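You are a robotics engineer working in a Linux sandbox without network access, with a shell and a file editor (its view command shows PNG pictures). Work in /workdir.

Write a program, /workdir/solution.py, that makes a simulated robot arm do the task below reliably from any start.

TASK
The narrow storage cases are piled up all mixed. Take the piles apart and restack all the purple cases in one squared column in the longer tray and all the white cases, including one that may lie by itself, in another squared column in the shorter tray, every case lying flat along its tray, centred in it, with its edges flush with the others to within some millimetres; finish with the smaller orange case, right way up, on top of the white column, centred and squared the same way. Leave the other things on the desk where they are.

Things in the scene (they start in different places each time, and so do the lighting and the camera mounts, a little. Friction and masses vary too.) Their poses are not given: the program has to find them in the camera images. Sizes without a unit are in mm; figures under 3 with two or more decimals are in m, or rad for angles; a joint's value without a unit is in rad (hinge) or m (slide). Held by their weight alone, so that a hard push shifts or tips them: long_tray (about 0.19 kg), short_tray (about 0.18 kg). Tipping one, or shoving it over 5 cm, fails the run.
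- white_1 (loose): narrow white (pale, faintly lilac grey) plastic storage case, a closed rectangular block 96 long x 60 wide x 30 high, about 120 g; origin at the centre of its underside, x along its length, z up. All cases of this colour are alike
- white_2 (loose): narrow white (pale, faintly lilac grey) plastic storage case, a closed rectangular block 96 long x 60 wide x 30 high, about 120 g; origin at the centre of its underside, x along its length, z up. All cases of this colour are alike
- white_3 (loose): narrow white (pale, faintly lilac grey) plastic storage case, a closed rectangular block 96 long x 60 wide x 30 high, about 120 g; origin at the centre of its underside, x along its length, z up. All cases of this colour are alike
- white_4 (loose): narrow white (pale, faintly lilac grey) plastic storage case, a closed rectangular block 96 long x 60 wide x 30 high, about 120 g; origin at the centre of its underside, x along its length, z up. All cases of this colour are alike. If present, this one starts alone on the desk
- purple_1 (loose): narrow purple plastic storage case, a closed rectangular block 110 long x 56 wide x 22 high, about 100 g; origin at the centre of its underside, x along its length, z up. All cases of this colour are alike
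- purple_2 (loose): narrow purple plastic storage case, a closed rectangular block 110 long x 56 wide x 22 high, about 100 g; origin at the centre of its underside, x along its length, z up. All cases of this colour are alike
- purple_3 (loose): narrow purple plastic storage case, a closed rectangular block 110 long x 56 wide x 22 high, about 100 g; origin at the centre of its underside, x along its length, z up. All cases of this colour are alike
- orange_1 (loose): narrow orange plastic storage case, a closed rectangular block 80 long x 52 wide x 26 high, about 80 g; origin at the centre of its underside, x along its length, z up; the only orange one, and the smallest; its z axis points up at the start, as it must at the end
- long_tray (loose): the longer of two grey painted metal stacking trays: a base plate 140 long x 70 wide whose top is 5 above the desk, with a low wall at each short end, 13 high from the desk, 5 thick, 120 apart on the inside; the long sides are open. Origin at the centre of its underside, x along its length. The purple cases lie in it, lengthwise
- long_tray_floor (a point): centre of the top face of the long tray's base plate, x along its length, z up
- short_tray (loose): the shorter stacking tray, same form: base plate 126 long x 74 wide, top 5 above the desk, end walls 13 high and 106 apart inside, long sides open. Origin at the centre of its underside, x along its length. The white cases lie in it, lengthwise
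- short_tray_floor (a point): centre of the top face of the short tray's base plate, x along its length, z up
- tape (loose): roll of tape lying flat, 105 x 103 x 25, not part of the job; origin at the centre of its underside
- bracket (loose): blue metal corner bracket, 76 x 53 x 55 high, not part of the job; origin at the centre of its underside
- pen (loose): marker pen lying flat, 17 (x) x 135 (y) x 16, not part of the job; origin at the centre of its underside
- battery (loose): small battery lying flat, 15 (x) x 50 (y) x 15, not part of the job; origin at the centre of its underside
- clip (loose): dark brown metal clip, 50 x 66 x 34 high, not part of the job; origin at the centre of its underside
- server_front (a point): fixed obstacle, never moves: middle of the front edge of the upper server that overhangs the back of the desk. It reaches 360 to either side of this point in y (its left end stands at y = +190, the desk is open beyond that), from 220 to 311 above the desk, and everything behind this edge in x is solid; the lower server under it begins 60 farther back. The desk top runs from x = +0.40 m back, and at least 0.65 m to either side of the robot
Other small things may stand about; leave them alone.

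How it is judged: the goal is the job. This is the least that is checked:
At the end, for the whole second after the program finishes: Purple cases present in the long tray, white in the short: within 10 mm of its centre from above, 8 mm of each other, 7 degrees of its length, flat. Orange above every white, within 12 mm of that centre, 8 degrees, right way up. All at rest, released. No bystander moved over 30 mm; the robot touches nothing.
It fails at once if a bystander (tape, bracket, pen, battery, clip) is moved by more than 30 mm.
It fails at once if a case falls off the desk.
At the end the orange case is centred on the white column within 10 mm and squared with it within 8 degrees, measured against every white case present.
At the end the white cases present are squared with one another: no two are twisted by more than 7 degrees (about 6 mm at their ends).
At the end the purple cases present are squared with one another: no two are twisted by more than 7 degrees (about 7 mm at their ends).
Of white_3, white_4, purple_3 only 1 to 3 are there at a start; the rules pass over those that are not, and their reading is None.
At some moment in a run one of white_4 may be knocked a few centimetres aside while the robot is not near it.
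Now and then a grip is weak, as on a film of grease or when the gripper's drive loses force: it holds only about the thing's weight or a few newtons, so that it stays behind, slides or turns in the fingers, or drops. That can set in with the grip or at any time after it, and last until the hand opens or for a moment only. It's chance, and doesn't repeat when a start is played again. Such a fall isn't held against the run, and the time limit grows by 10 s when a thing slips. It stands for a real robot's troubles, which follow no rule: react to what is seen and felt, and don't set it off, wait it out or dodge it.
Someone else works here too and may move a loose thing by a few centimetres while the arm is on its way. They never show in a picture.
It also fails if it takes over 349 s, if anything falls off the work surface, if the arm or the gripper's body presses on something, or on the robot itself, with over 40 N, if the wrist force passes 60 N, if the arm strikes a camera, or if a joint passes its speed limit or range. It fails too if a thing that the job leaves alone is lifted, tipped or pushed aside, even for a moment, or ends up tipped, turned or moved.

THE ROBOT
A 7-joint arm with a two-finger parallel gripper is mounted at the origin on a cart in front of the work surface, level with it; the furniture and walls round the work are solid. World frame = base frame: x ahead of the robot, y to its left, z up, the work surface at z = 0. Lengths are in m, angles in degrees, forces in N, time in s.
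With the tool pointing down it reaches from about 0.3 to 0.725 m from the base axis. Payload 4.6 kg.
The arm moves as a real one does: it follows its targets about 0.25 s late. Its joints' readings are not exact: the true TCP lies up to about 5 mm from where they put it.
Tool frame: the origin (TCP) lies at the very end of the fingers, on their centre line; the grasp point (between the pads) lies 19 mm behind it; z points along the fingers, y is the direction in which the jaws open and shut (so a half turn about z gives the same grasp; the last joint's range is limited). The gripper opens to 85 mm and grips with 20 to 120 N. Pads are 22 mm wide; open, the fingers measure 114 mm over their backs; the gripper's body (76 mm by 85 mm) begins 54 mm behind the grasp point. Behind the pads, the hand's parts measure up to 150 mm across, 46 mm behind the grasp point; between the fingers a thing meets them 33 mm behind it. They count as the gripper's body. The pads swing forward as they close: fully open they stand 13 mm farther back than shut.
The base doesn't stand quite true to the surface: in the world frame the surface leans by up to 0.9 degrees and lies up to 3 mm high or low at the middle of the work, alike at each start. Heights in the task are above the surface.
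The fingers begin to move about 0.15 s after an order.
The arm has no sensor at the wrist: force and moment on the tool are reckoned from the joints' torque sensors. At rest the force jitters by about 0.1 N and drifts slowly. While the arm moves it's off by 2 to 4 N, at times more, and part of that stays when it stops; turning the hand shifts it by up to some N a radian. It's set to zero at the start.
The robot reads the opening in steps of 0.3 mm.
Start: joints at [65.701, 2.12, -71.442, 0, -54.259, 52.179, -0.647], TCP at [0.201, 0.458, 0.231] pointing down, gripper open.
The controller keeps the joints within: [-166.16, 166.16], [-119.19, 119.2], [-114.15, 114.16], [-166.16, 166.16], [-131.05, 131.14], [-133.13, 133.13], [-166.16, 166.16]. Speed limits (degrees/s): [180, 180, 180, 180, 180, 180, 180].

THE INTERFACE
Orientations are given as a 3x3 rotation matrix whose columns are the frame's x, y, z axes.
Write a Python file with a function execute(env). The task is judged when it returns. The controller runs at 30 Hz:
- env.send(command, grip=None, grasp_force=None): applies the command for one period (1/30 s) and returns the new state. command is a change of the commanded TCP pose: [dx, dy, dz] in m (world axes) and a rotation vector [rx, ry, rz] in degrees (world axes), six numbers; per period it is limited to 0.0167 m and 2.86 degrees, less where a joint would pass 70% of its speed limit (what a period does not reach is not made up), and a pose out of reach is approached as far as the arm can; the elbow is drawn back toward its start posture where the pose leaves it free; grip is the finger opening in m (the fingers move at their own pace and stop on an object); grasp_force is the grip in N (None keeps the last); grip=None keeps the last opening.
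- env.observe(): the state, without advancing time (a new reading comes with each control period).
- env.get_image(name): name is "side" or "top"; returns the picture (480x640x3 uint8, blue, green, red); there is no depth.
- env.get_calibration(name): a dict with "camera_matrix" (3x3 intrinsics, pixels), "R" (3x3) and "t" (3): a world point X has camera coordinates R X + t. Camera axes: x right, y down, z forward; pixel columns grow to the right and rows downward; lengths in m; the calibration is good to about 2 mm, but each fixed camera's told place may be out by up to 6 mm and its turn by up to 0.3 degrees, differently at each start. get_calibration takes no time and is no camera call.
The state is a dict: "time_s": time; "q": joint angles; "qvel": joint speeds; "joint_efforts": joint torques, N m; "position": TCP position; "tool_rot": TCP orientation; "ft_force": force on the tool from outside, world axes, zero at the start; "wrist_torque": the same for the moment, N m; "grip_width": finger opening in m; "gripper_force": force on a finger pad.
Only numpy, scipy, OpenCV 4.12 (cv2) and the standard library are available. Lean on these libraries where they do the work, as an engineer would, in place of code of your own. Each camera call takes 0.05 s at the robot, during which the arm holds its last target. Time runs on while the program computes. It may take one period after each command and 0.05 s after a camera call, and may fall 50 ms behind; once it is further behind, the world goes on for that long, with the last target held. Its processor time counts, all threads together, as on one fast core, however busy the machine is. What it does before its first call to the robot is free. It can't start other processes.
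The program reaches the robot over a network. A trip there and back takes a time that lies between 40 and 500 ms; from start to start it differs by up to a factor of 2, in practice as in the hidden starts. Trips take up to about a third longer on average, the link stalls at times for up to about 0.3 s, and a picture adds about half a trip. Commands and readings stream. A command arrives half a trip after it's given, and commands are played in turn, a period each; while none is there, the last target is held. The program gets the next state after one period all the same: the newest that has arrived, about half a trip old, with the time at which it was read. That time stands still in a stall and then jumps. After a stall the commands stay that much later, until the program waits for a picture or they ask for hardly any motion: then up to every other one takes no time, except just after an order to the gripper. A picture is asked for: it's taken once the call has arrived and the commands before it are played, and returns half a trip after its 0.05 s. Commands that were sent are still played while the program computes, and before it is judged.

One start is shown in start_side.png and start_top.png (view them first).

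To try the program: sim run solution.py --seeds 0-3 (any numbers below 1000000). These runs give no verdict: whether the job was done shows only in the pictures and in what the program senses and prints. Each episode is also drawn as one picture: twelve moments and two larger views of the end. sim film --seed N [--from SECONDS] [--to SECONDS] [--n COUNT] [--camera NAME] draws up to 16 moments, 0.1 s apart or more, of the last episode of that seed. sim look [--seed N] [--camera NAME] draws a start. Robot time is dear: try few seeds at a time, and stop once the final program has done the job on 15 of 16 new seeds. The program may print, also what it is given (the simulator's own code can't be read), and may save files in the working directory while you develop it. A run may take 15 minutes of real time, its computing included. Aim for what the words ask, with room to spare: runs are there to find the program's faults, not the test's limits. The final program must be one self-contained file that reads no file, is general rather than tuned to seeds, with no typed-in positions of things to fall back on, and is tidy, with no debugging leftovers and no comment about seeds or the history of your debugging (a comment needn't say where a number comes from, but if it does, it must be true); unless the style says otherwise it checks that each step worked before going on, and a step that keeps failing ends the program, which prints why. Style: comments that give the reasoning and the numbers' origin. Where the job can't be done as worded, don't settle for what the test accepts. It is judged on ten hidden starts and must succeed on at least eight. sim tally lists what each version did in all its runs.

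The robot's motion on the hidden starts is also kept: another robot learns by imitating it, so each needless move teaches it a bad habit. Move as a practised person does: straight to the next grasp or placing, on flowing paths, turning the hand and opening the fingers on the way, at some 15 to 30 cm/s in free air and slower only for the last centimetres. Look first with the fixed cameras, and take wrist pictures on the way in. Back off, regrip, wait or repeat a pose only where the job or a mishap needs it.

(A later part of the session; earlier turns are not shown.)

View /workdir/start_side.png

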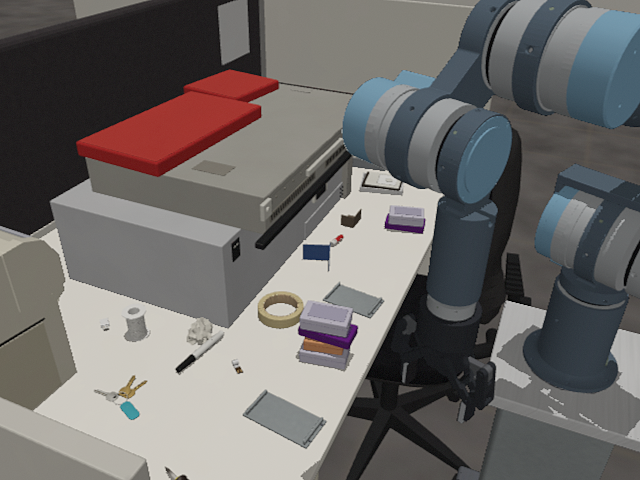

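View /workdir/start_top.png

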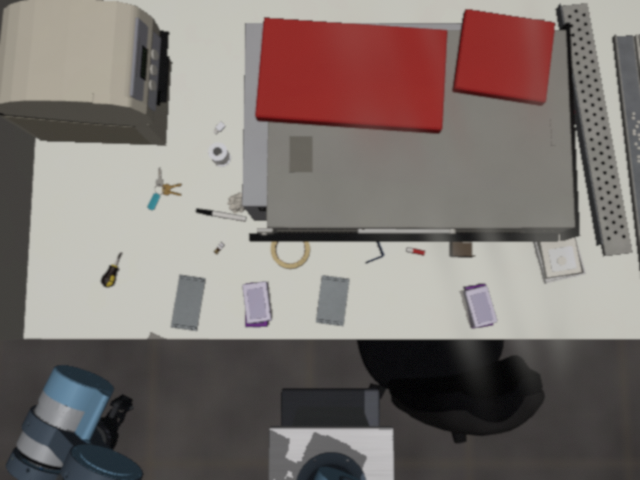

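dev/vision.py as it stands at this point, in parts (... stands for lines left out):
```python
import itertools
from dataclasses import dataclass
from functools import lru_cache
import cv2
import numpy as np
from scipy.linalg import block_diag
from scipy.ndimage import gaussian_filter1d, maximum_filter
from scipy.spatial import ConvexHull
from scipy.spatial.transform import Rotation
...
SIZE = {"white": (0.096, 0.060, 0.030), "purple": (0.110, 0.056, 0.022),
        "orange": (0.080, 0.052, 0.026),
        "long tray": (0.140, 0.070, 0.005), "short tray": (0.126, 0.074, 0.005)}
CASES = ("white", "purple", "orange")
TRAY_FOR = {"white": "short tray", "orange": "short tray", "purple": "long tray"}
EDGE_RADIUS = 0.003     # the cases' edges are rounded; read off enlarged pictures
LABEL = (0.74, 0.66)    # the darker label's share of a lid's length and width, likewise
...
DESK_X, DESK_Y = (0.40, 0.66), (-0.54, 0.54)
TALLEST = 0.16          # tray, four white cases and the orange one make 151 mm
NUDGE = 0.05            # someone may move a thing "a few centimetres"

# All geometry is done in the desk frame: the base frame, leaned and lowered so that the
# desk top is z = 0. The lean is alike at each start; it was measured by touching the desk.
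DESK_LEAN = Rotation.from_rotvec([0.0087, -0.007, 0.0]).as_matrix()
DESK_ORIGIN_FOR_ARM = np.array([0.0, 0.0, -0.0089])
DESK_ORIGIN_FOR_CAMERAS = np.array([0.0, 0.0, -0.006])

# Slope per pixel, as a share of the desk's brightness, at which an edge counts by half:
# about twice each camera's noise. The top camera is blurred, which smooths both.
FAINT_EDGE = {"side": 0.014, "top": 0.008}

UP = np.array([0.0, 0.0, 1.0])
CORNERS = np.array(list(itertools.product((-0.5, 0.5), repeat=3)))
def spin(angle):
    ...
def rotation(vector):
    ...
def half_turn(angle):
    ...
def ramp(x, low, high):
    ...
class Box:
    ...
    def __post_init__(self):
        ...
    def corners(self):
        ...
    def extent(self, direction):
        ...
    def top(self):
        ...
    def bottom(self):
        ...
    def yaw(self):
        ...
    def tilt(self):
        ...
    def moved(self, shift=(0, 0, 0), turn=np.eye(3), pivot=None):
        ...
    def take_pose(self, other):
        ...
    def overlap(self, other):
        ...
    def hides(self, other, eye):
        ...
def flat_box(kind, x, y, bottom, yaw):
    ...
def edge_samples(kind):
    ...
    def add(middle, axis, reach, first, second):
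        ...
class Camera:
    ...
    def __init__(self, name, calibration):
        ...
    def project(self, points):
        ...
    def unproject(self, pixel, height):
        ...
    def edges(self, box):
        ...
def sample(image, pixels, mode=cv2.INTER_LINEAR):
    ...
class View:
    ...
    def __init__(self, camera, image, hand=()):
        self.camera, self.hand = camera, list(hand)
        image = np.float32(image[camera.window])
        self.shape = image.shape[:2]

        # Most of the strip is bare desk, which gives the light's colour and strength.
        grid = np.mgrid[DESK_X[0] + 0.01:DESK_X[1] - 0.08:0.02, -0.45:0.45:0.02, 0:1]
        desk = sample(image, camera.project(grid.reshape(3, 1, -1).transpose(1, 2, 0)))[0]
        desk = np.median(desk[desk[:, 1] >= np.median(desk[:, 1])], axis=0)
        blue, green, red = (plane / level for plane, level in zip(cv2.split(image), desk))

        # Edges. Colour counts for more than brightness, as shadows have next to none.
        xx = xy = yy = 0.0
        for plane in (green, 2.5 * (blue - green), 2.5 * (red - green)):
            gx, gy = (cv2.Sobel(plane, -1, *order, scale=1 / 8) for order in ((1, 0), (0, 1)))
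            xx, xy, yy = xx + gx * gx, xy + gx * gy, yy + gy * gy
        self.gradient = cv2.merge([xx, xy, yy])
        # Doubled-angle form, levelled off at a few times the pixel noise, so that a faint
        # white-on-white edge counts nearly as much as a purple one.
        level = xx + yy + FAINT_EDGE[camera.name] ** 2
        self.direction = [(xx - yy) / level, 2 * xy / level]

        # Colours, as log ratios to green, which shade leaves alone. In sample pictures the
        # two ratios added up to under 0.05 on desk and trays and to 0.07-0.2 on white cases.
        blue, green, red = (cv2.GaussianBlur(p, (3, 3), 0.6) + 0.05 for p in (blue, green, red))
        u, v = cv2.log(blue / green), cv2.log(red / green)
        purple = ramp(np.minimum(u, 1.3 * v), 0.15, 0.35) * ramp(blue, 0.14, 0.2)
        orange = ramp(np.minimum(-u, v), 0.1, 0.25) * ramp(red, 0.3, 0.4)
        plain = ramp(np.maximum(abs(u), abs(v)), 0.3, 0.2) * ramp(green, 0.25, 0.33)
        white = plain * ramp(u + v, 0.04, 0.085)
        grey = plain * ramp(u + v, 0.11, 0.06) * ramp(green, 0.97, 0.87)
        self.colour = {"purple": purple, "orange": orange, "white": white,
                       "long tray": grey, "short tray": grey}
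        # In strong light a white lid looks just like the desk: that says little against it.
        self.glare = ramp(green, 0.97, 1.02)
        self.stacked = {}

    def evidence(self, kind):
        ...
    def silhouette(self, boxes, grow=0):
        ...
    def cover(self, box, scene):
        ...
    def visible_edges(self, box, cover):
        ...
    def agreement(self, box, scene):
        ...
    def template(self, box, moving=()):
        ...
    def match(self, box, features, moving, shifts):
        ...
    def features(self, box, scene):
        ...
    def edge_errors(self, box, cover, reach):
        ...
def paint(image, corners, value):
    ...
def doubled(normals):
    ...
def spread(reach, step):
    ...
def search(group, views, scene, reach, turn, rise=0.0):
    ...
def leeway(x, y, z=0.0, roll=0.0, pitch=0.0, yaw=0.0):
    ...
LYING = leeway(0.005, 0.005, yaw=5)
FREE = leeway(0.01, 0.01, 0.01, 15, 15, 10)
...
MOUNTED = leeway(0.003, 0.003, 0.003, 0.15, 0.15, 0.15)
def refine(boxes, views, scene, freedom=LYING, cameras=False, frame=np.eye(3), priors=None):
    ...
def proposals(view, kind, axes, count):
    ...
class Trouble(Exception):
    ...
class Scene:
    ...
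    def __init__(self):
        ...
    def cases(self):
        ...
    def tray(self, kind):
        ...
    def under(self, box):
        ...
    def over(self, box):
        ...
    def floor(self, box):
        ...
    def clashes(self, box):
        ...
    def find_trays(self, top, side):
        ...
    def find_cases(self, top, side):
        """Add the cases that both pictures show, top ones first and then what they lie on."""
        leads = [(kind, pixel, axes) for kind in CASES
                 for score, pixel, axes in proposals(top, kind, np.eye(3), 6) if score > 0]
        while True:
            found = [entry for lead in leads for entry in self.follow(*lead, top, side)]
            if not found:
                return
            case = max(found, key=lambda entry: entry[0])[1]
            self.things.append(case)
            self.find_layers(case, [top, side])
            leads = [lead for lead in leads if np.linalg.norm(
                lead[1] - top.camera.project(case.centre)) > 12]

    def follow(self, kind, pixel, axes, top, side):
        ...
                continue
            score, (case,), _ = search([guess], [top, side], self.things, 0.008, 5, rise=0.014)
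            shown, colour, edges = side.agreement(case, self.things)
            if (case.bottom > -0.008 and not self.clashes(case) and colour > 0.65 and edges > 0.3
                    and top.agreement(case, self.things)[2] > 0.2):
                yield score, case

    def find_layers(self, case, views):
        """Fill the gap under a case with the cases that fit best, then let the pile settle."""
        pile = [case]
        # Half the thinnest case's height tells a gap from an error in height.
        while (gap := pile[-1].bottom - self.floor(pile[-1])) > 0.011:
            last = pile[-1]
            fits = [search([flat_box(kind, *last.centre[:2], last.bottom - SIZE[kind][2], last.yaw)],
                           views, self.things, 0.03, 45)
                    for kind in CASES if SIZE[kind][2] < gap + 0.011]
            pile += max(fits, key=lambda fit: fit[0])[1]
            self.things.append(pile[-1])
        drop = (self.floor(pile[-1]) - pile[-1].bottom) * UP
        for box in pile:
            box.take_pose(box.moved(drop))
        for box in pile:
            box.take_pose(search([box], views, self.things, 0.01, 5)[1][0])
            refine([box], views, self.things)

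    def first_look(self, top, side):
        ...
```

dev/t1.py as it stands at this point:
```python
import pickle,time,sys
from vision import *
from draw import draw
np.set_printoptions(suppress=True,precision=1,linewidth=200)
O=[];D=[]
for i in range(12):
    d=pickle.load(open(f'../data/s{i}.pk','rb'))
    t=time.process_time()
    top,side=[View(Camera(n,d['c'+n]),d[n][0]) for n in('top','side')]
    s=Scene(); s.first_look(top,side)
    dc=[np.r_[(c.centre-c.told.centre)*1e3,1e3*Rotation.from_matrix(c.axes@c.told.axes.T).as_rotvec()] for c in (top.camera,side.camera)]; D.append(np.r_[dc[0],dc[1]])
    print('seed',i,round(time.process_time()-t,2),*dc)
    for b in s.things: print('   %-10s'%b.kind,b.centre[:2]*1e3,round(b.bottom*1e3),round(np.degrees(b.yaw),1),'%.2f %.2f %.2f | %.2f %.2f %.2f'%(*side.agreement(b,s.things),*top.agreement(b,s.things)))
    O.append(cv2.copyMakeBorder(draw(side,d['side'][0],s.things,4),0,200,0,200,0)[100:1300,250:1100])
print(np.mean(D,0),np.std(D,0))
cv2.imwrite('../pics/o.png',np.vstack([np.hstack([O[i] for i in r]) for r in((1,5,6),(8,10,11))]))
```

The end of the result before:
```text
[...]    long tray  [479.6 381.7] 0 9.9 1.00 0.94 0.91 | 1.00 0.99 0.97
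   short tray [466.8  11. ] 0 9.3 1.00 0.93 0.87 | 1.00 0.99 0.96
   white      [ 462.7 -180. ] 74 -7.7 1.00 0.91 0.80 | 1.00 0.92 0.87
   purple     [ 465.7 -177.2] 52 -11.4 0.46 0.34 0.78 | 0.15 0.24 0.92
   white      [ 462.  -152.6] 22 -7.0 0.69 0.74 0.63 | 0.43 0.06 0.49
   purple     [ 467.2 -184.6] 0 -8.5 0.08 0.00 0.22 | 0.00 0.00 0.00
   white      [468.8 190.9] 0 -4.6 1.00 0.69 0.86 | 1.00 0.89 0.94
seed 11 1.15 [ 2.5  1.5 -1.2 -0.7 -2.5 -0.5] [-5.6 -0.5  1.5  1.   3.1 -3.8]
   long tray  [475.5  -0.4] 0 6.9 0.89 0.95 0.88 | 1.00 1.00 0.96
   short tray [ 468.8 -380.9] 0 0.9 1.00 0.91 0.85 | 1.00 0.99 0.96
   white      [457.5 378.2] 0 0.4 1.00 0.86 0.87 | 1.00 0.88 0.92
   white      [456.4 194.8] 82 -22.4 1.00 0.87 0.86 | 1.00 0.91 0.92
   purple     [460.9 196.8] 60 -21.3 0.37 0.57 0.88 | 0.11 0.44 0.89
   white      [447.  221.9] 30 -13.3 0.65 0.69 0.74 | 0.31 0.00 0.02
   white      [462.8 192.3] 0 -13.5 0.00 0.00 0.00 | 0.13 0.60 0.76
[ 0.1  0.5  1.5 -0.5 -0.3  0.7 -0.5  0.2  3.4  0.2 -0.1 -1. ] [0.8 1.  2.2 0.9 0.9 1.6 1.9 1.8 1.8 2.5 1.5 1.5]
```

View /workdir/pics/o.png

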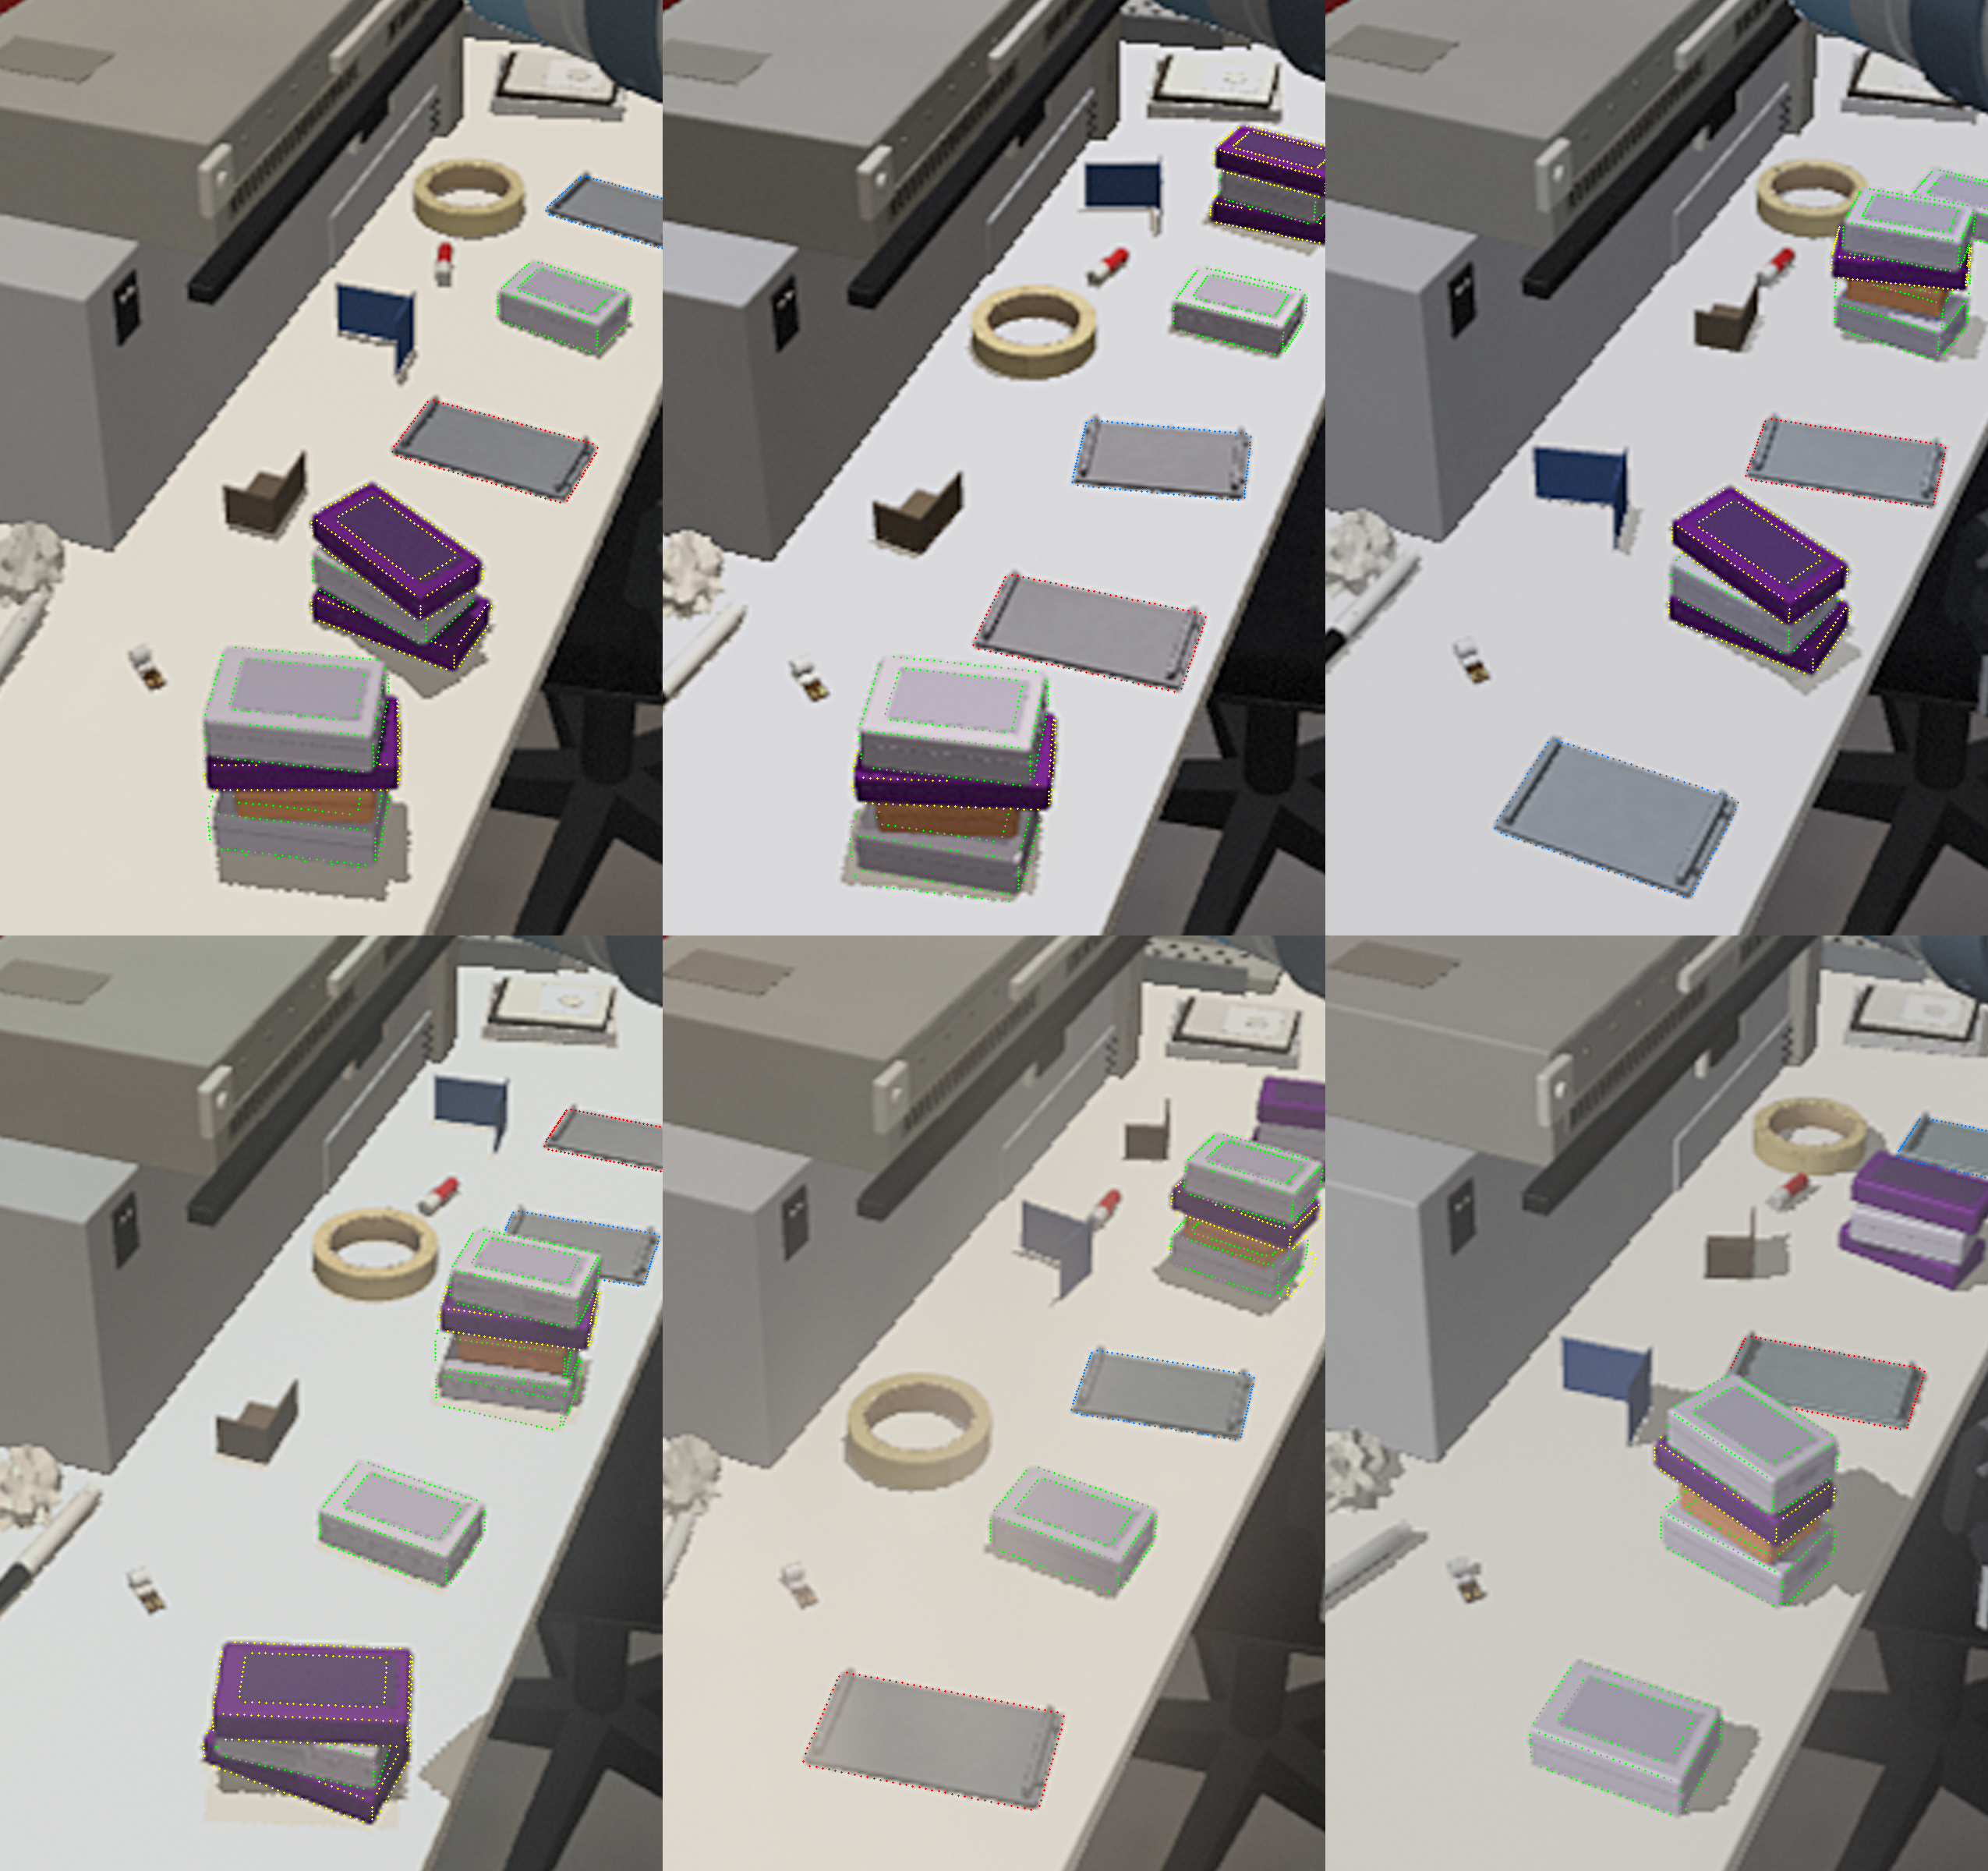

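```bash
cd /workdir/dev; python3 - <<'E'
t=open('vision.py').read()
t=t.replace("""        purple = ramp(np.minimum(u, 1.3 * v), 0.15, 0.35) * ramp(blue, 0.14, 0.2)
        orange = ramp(np.minimum(-u, v), 0.1, 0.25) * ramp(red, 0.3, 0.4)
        plain = ramp(np.maximum(abs(u), abs(v)), 0.3, 0.2) * ramp(green, 0.25, 0.33)
""","""        self.uv=u,v,green
        purple = ramp(u + v, 0.24, 0.38) * ramp(np.minimum(u, v), 0.0, 0.08) * ramp(blue, 0.14, 0.2)
        orange = ramp(v - u, 0.2, 0.35) * ramp(v, 0.08, 0.16) * ramp(red, 0.3, 0.4)
        plain = ramp(u + v, 0.38, 0.24) * ramp(abs(u - v), 0.35, 0.2) * ramp(green, 0.25, 0.33)
""")
a=t.index("            last = pile[-1]"); b=t.index("            self.things.append(pile[-1])")
t=t[:a]+'''            last = pile[-1]
            # The band that shows just below a case belongs to the next one, whatever its size.
            band = Box(last.kind, np.array([*last.centre[:2], last.bottom - 0.005]), spin(last.yaw),
                       (0.07, 0.05, 0.01))
            shown = side.silhouette([band], grow=1) > side.silhouette(
                [box for box in self.things if box.hides(band, side.camera.centre)], grow=1)
            kind = max(CASES, key=lambda kind: side.colour[kind][shown].sum())
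            guess = flat_box(kind, *last.centre[:2], last.bottom - SIZE[kind][2], last.yaw)
            pile += search([guess], views, self.things, 0.014, 35)[1]
'''+t[b:]
t=t.replace("def find_layers(self, case, views):","def find_layers(self, case, top, side):").replace("        pile = [case]\n","        pile, views = [case], [top, side]\n").replace("self.find_layers(case, [top, side])","self.find_layers(case, top, side)")
t=t.replace("[0.0, 0.0, -0.006]","[0.0, 0.0, -0.0089]")
open('vision.py','w').write(t)
t=open('t1.py').read()
t=t.replace("    O.append(","""    for k in ('white','purple','orange','long tray'):
        m=np.zeros(side.shape,bool)
        for b in s.things:
            if b.kind==k: m|=cv2.erode(np.uint8(side.silhouette([b])>side.cover(b,s.things)),None)>0
        if m.any():
            u,v,g=side.uv; print('      ',k,*[' '.join('%.2f'%x for x in np.percentile(a[m],[5,50,95]))+' |' for a in (u+v,u-v,g)])
    O.append(""").replace("[100:1300,250:1100]","[100:1300,450:1300]")
open('t1.py','w').write(t)
E
OMP_NUM_THREADS=1 python3 t1.py
```

```text
seed 0 0.83 [-0.4 -0.6  1.2 -0.9  0.6  2. ] [ 1.7  0.7  4.8 -2.3 -2.8 -0.4]
   long tray  [474.  376.9] 0 -7.5 1.00 0.96 0.95 | 1.00 0.99 0.96
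   short tray [478.1 193.9] 0 -1.9 1.00 0.96 0.91 | 1.00 0.99 0.96
   white      [471.4   4.5] 0 -14.1 1.00 0.83 0.91 | 1.00 0.93 0.94
   purple     [ 487.8 -377.5] 56 -13.1 1.00 0.83 0.89 | 1.00 0.88 0.93
   orange     [ 481.9 -381.9] 30 -15.7 0.37 0.74 0.89 | 0.00 0.00 0.00
   white      [ 480.2 -383.4] 0 -13.8 0.55 0.81 0.78 | 0.12 0.53 0.95
   white      [ 479.1 -199.6] 22 16.2 1.00 0.83 0.91 | 1.00 0.92 0.85
   purple     [ 478.9 -197.9] 0 7.6 0.44 0.76 0.92 | 0.16 0.46 0.94
       white 0.07 0.10 0.13 | 0.07 0.09 0.11 | 0.54 0.78 0.91 |
       purple 0.62 1.56 2.05 | 0.07 0.24 0.27 | 0.13 0.20 0.41 |
       orange 0.00 0.02 0.07 | -0.66 -0.62 -0.46 | 0.42 0.43 0.46 |
       long tray -0.02 -0.01 -0.00 | 0.08 0.09 0.10 | 0.57 0.75 0.76 |
seed 1 0.94 [ 0.9 -1.   1.1 -2.8 -0.5 -1.5] [-2.1  5.1 -0.1  1.1  0.3  1.1]
   long tray  [471.8  -0.7] 0 -4.1 1.00 0.96 0.90 | 1.00 0.99 0.97
   short tray [ 469.5 -381. ] 0 -11.3 1.00 0.95 0.89 | 1.00 0.99 0.97
   white      [468.6 377.1] 78 13.2 1.00 0.88 0.90 | 1.00 0.92 0.87
   purple     [466.  376.9] 56 20.7 0.33 0.83 0.95 | 0.15 0.58 0.92
   orange     [463.6 377.2] 30 18.0 0.28 0.82 0.99 | 0.03 0.00 0.99
   white      [468.3 377.1] 0 12.0 0.37 0.83 0.88 | 0.18 0.58 0.90
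   purple     [477.3 197.6] 52 -27.6 1.00 0.87 0.92 | 1.00 0.92 0.90
   white      [478.9 194.7] 22 -16.4 0.32 0.76 0.84 | 0.12 0.74 0.85
   purple     [474.2 196.5] 0 -7.6 0.38 0.80 0.83 | 0.07 0.34 0.97
   white      [ 473.4 -191.1] 0 -12.5 1.00 0.82 0.88 | 1.00 0.90 0.92
       white 0.08 0.11 0.14 | 0.06 0.08 0.11 | 0.52 0.67 0.90 |
       purple 0.58 1.62 2.06 | 0.08 0.23 0.24 | 0.13 0.20 0.37 |
       orange 0.00 0.02 0.11 | -0.66 -0.63 -0.25 | 0.44 0.48 0.49 |
       long tray 0.03 0.04 0.05 | 0.09 0.11 0.12 | 0.48 0.65 0.67 |
seed 2 0.76 [ 0.7  0.1 -2.4 -0.8 -0.6  0.2] [-1.4  1.7  3.6 -3.2  0.6 -0.9]
   long tray  [ 472.9 -187.9] 0 2.8 1.00 0.93 0.89 | 1.00 0.99 0.95
   short tray [469.1   2.3] 0 -7.4 1.00 0.95 0.91 | 1.00 0.99 0.95
   white      [467.9 379.5] 0 -10.2 1.00 0.87 0.89 | 1.00 0.77 0.90
   purple     [481.4 197.5] 56 -11.1 1.00 0.89 0.91 | 1.00 0.90 0.95
   orange     [481.7 195.2] 30 -1.0 0.26 0.76 0.94 | 0.05 0.34 0.94
   white      [476.6 193.8] 0 -11.7 0.46 0.82 0.84 | 0.16 0.44 0.88
   white      [ 486.3 -377.8] 22 -10.4 1.00 0.81 0.87 | 1.00 0.93 0.89
   purple     [ 486.5 -379.2] 0 -13.1 0.41 0.79 0.90 | 0.12 0.35 0.96
       white 0.08 0.11 0.14 | 0.07 0.09 0.11 | 0.52 0.78 0.92 |
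       purple 0.88 1.64 2.17 | 0.19 0.25 0.26 | 0.16 0.23 0.30 |
       orange -0.01 0.00 0.11 | -0.63 -0.59 -0.26 | 0.59 0.64 0.69 |
       long tray -0.04 -0.03 -0.02 | 0.09 0.10 0.11 | 0.63 0.75 0.79 |
seed 3 0.74 [ 0.1 -0.2  5.8  0.6 -0.3 -1.5] [-0.8 -1.9 -0.5  2.7  0.7  0.3]
   long tray  [458.  375.4] 0 -10.4 1.00 0.97 0.94 | 1.00 0.99 0.96
   short tray [461.6 190.2] 0 3.8 1.00 0.96 0.92 | 1.00 0.99 0.96
   purple     [468.3  -3.7] 56 -21.2 1.00 0.88 0.92 | 1.00 0.92 0.94
   orange     [468.3  -4.1] 30 -17.6 0.31 0.72 0.91 | 0.00 0.00 0.00
   white      [468.3  -0.4] 0 -9.6 0.55 0.81 0.70 | 0.10 0.80 0.87
   purple     [ 468.6 -392.8] 52 -18.8 1.00 0.86 0.89 | 1.00 0.89 0.93
   white      [ 470.7 -394.3] 22 -7.9 0.47 0.86 0.80 | 0.12 0.85 0.79
   purple     [ 473.  -389.6] 0 -7.4 0.48 0.76 0.84 | 0.14 0.14 0.88
       white 0.08 0.12 0.14 | 0.06 0.08 0.10 | 0.45 0.48 0.66 |
       purple 0.85 1.45 2.03 | 0.13 0.24 0.26 | 0.12 0.21 0.30 |
       orange 0.01 0.03 0.10 | -0.65 -0.62 -0.31 | 0.37 0.38 0.41 |
       long tray 0.01 0.02 0.03 | 0.07 0.07 0.08 | 0.51 0.69 0.71 |
seed 4 0.92 [ 0.9 -1.5 -0.2 -0.5 -1.   2.6] [-1.   2.2  1.  -1.2  0.4 -2.9]
   long tray  [ 462.4 -185.4] 0 -3.2 1.00 0.92 0.89 | 1.00 0.92 0.92
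   short tray [475.9 379.1] 0 2.3 1.00 0.94 0.93 | 1.00 0.96 0.94
   purple     [ 476.5 -371.3] 52 -17.7 1.00 0.81 0.90 | 1.00 0.91 0.91
   white      [ 479.5 -372.7] 22 -9.7 0.46 0.68 0.82 | 0.12 0.58 0.95
   purple     [ 476.3 -374. ] 0 -9.8 0.44 0.75 0.87 | 0.03 0.11 0.91
   white      [470.4 191.1] 78 -16.8 1.00 0.74 0.87 | 1.00 0.48 0.77
   purple     [468.6 186. ] 56 -12.2 0.29 0.70 0.92 | 0.20 0.51 0.89
   orange     [463.5 189. ] 30 -12.0 0.32 0.75 0.92 | 0.00 0.00 0.00
   white      [467.9 188.5] 0 -12.6 0.47 0.57 0.80 | 0.08 0.22 0.95
   white      [472.6   2.3] 0 -0.5 1.00 0.70 0.87 | 1.00 0.24 0.70
       white 0.06 0.08 0.11 | 0.01 0.03 0.05 | 0.55 0.70 0.98 |
       purple 0.35 0.59 1.25 | 0.05 0.11 0.17 | 0.29 0.34 0.45 |
       orange 0.07 0.08 0.10 | -0.43 -0.40 -0.28 | 0.48 0.50 0.52 |
       long tray -0.02 -0.01 -0.01 | 0.03 0.04 0.05 | 0.64 0.82 0.83 |
seed 5 0.85 [ 0.4 -0.2  0.  -0.9  0.   2.3] [ 0.2  1.5  0.5  0.3  0.4 -1.8]
   long tray  [459.2 191.2] 0 2.8 1.00 0.96 0.91 | 1.00 0.98 0.95
   short tray [468.8  -1.3] 0 11.1 1.00 0.94 0.87 | 1.00 0.98 0.93
   white      [474.8 375.4] 78 11.6 1.00 0.72 0.87 | 1.00 0.53 0.68
   purple     [474.3 378.7] 56 17.4 0.34 0.83 0.90 | 0.11 0.40 0.89
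   orange     [478.3 379.6] 30 17.5 0.27 0.84 0.97 | 0.04 0.00 0.87
   white      [478.2 384.9] 0 8.7 0.45 0.80 0.91 | 0.08 0.18 0.87
   purple     [ 475.4 -375. ] 52 -11.0 1.00 0.83 0.88 | 1.00 0.93 0.93
   white      [ 476.2 -379.2] 22 -11.8 0.43 0.67 0.86 | 0.07 0.23 0.81
   purple     [ 477.7 -378.1] 0 -3.7 0.44 0.78 0.86 | 0.08 0.50 0.95
   white      [ 463.5 -198. ] 0 -4.9 1.00 0.73 0.86 | 1.00 0.00 0.50
       white 0.06 0.09 0.11 | -0.02 -0.01 0.02 | 0.44 0.67 1.00 |
       purple 0.62 1.63 2.10 | 0.04 0.14 0.16 | 0.10 0.14 0.34 |
       orange -0.00 0.02 0.09 | -0.78 -0.73 -0.42 | 0.36 0.37 0.42 |
       long tray 0.02 0.03 0.04 | -0.01 -0.00 0.00 | 0.52 0.74 0.75 |
seed 6 0.81 [-0.3  0.4  1.5  0.8 -0.3 -1.1] [-0.2 -0.8  0.6  0.5  1.7  0.6]
   long tray  [459.7   0.7] 0 8.9 1.00 0.95 0.90 | 1.00 0.93 0.89
   short tray [474.6 374. ] 0 0.3 1.00 0.97 0.93 | 1.00 0.97 0.95
   purple     [458.5 187.9] 52 -23.0 1.00 0.89 0.92 | 1.00 0.92 0.92
   white      [459.8 190.3] 22 -13.4 0.38 0.76 0.88 | 0.10 0.52 0.65
   purple     [458.  185.9] 0 -6.2 0.29 0.77 0.90 | 0.10 0.36 0.95
   white      [ 479.6 -196.6] 78 5.1 1.00 0.84 0.81 | 1.00 0.08 0.72
   purple     [ 482.6 -193.8] 56 14.1 0.43 0.82 0.91 | 0.14 0.59 0.81
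   orange     [ 483.3 -192. ] 30 7.7 0.41 0.73 0.90 | 0.04 0.00 0.85
   white      [ 478.1 -188.5] 0 -7.3 0.59 0.76 0.84 | 0.16 0.13 0.77
   white      [ 474.3 -381.1] 0 -4.5 0.68 0.78 0.88 | 1.00 0.32 0.74
       white 0.07 0.10 0.13 | 0.05 0.07 0.09 | 0.54 0.62 0.96 |
       purple 0.93 1.70 2.22 | 0.14 0.24 0.25 | 0.12 0.21 0.31 |
       orange -0.01 0.01 0.13 | -0.70 -0.66 -0.06 | 0.46 0.48 0.58 |
       long tray -0.01 -0.00 0.01 | 0.07 0.08 0.09 | 0.61 0.75 0.77 |
seed 7 0.67 [ 0.1 -0.1  2.1  0.3 -0.  -0.6] [-0.3 -0.   1.4  1.2 -0.1  0.4]
   long tray  [ 481.7 -185.6] 0 2.5 1.00 0.94 0.88 | 1.00 0.98 0.94
   short tray [475.9 192.4] 0 -4.4 1.00 0.96 0.91 | 1.00 0.98 0.95
   purple     [481.6 382.5] 56 0.0 1.00 0.90 0.92 | 1.00 0.90 0.92
   orange     [482.4 380. ] 30 -5.6 0.21 0.75 0.94 | 0.09 0.28 0.82
   white      [481.1 378.9] 0 6.2 0.40 0.77 0.83 | 0.18 0.44 0.77
       white 0.03 0.09 0.11 | 0.01 0.06 0.07 | 0.39 0.46 0.58 |
       purple 0.88 1.40 2.10 | 0.13 0.22 0.24 | 0.11 0.23 0.31 |
       orange -0.01 0.01 0.10 | -0.70 -0.67 -0.28 | 0.33 0.36 0.39 |
       long tray -0.03 -0.02 -0.01 | 0.04 0.04 0.05 | 0.59 0.77 0.78 |
seed 8 0.9 [-0.3 -1.4  0.3 -0.6 -0.2  0.3] [ 0.4  2.3 -1.9  3.3  0.8  0.6]
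   long tray  [ 460.7 -383.8] 0 -1.7 1.00 0.93 0.88 | 1.00 0.99 0.96
   short tray [ 459.2 -198. ] 0 3.2 0.62 0.94 0.84 | 1.00 0.98 0.94
   purple     [455.8 386. ] 52 18.0 1.00 0.89 0.93 | 1.00 0.90 0.93
   white      [461.1 381.7] 22 4.7 0.25 0.80 0.90 | 0.20 0.29 0.66
   purple     [462.9 382.2] 0 -3.4 0.28 0.69 0.89 | 0.08 0.22 0.91
   white      [475.3 184.2] 0 -6.8 1.00 0.74 0.88 | 1.00 0.00 0.47
   white      [451.5 -12.7] 78 -1.0 1.00 0.79 0.83 | 1.00 0.06 0.67
   purple     [453.8  -9. ] 56 8.8 0.40 0.74 0.92 | 0.15 0.60 0.82
   orange     [455.7  -9.9] 30 7.4 0.35 0.79 0.96 | 0.00 0.00 0.00
   white      [457.2  -4.1] 0 7.2 0.54 0.69 0.83 | 0.07 0.15 0.93
       white 0.06 0.08 0.12 | -0.03 -0.02 0.01 | 0.58 0.75 0.97 |
       purple 0.32 0.51 1.07 | 0.03 0.09 0.10 | 0.33 0.40 0.46 |
       orange 0.08 0.09 0.10 | -0.47 -0.43 -0.30 | 0.52 0.54 0.55 |
       long tray 0.00 0.01 0.02 | -0.03 -0.02 -0.01 | 0.59 0.72 0.74 |
seed 9 0.73 [-1.  -0.3 -0.3 -0.2  1.1  3.4] [ 1.5  1.1  5.5 -3.2 -1.5 -1.7]
   long tray  [ 461.1 -184. ] 0 6.5 1.00 0.94 0.90 | 1.00 0.99 0.94
   short tray [ 468.5 -375.5] 0 5.7 1.00 0.92 0.87 | 1.00 0.99 0.95
   purple     [488.3 386.3] 56 8.1 1.00 0.86 0.93 | 1.00 0.90 0.91
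   orange     [486.3 385. ] 30 18.3 0.25 0.74 0.90 | 0.07 0.24 0.81
   white      [481.1 379.3] 0 8.2 0.37 0.63 0.89 | 0.26 0.19 0.86
   white      [475.2 191.8] 22 22.6 1.00 0.70 0.88 | 1.00 0.53 0.73
   purple     [477.3 197.1] 0 11.7 0.39 0.67 0.94 | 0.13 0.42 0.89
       white 0.05 0.08 0.11 | 0.02 0.03 0.06 | 0.54 0.63 0.96 |
       purple 0.31 0.53 1.07 | 0.06 0.14 0.15 | 0.35 0.40 0.45 |
       orange 0.07 0.09 0.10 | -0.41 -0.38 -0.12 | 0.48 0.49 0.56 |
       long tray 0.00 0.01 0.02 | 0.04 0.06 0.06 | 0.58 0.74 0.75 |
seed 10 0.83 [ 0.1 -0.2  1.2 -0.2 -0.2  0.9] [-0.  -0.   2.2 -0.7 -0.4 -0.8]
   long tray  [479.9 380.5] 0 9.9 1.00 0.95 0.91 | 1.00 0.99 0.97
   short tray [467.1   9. ] 0 9.4 1.00 0.94 0.88 | 1.00 0.99 0.96
   white      [ 462.5 -179.5] 78 -7.6 1.00 0.90 0.80 | 1.00 0.95 0.89
   purple     [ 465.9 -176.3] 56 -9.9 0.46 0.72 0.85 | 0.16 0.31 0.94
   orange     [ 469.5 -179.3] 30 -12.6 0.35 0.73 0.90 | 0.00 0.00 0.00
   white      [ 470.8 -183.6] 0 -9.2 0.49 0.76 0.80 | 0.01 0.14 0.97
   white      [469.2 189.2] 0 -4.6 1.00 0.70 0.87 | 1.00 0.89 0.94
   purple     [ 456.8 -375.9] 52 10.3 1.00 0.81 0.93 | 1.00 0.92 0.87
   white      [ 462.2 -371.8] 22 8.0 0.37 0.93 0.53 | 0.17 0.63 0.81
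   purple     [ 458.2 -365. ] 0 9.3 0.21 0.54 0.81 | 0.20 0.04 0.91
       white 0.06 0.09 0.12 | 0.01 0.05 0.09 | 0.64 0.79 0.93 |
       purple 0.28 0.50 0.93 | 0.02 0.10 0.16 | 0.36 0.40 0.56 |
       orange 0.06 0.07 0.09 | -0.40 -0.38 -0.28 | 0.55 0.57 0.59 |
       long tray 0.01 0.01 0.02 | -0.00 0.03 0.04 | 0.70 0.78 0.81 |
seed 11 1.0 [ 1.9 -0.7 -0.5  0.1 -2.6 -0. ] [-5.1  0.5 -2.4  0.1  3.8 -4. ]
   long tray  [475.1  -0.9] 0 6.8 0.90 0.95 0.89 | 1.00 1.00 0.96
   short tray [ 468.6 -382.2] 0 1.0 0.95 0.96 0.87 | 1.00 0.99 0.96
   white      [457.  378.7] 0 0.4 1.00 0.86 0.87 | 1.00 0.88 0.92
   white      [458.  191.4] 78 -22.4 1.00 0.87 0.86 | 1.00 0.94 0.86
   purple     [460.5 194.4] 56 -21.3 0.37 0.79 0.85 | 0.12 0.46 0.95
   orange     [457.  191.6] 30 -19.6 0.23 0.65 0.98 | 0.02 0.00 0.67
   white      [457.4 193.5] 0 -13.0 0.50 0.81 0.84 | 0.07 0.49 0.93
   purple     [ 463.1 -196.5] 52 -4.5 1.00 0.86 0.87 | 1.00 0.93 0.94
   white      [ 465.8 -190.4] 22 -1.8 0.51 0.83 0.78 | 0.18 0.73 0.85
   purple     [ 469.1 -195.7] 0 -10.6 0.36 0.70 0.92 | 0.03 0.22 0.98
       white 0.08 0.09 0.13 | 0.06 0.08 0.10 | 0.64 0.87 0.97 |
       purple 0.34 0.70 0.96 | 0.08 0.16 0.18 | 0.37 0.42 0.47 |
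       orange 0.04 0.05 0.09 | -0.46 -0.44 -0.28 | 0.70 0.75 0.78 |
       long tray -0.03 -0.02 -0.00 | 0.06 0.10 0.11 | 0.55 0.74 0.77 |
[ 0.3 -0.5  0.8 -0.4 -0.3  0.6 -0.6  1.   1.2 -0.1  0.3 -0.8] [0.7 0.6 1.9 0.9 0.9 1.6 1.7 1.7 2.3 2.  1.5 1.5]
```

```bash
cd /workdir/dev; cat > t2.py <<'E'
import pickle
from vision import *
O=[]
for i,(x,y,z) in ((7,(.46,-.385,.074)),(9,(.46,.005,.02))):
    d=pickle.load(open(f'../data/s{i}.pk','rb'))
    side=View(Camera('side',d['cside']),d['side'][0]); c,r=side.camera.project(np.array([x,y,z])).astype(int)
    u,v,g=side.uv; print((u+v)[r-12:r+25,c].round(2),g[r-12:r+25,c].round(2))
    O.append(np.hstack([d['side'][0][side.camera.window],np.uint8(255*np.dstack([side.colour[k] for k in CASES]))])[:340])
cv2.imwrite('../pics/o.png',np.hstack(O))
E
python3 t2.py
```

View /workdir/pics/o.png

```text
[ 0.    0.    0.    0.    0.   -0.   -0.01  0.    0.21  0.7   0.71  0.54
  0.52  0.52  0.52  0.52  0.5   0.56  0.86  1.04  0.93  0.56  0.3   0.25
  0.27  0.29  0.28  0.18  0.08  0.06  0.06  0.07  0.06  0.06  0.06  0.06
  0.06] [1.03 1.03 1.03 1.03 1.03 1.04 1.05 1.03 0.79 0.47 0.39 0.41 0.42 0.42
 0.42 0.42 0.42 0.41 0.39 0.38 0.37 0.36 0.35 0.35 0.36 0.35 0.35 0.43
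 0.54 0.55 0.52 0.5  0.51 0.51 0.52 0.52 0.52]
[-0.    0.    0.02  0.04  0.06  0.08  0.1   0.1   0.1   0.1   0.1   0.1
  0.1   0.1   0.1   0.1   0.1   0.09  0.07  0.07  0.07  0.07  0.07  0.07
  0.08  0.09  0.08  0.07  0.07  0.07  0.04 -0.01 -0.02 -0.01 -0.    0.
  0.  ] [1.05 1.04 0.99 0.97 0.95 0.89 0.85 0.84 0.84 0.84 0.84 0.84 0.84 0.84
 0.84 0.84 0.84 0.88 0.94 0.97 0.94 0.81 0.65 0.58 0.57 0.58 0.58 0.57
 0.57 0.55 0.62 0.84 1.02 1.06 1.05 1.05 1.05]
```

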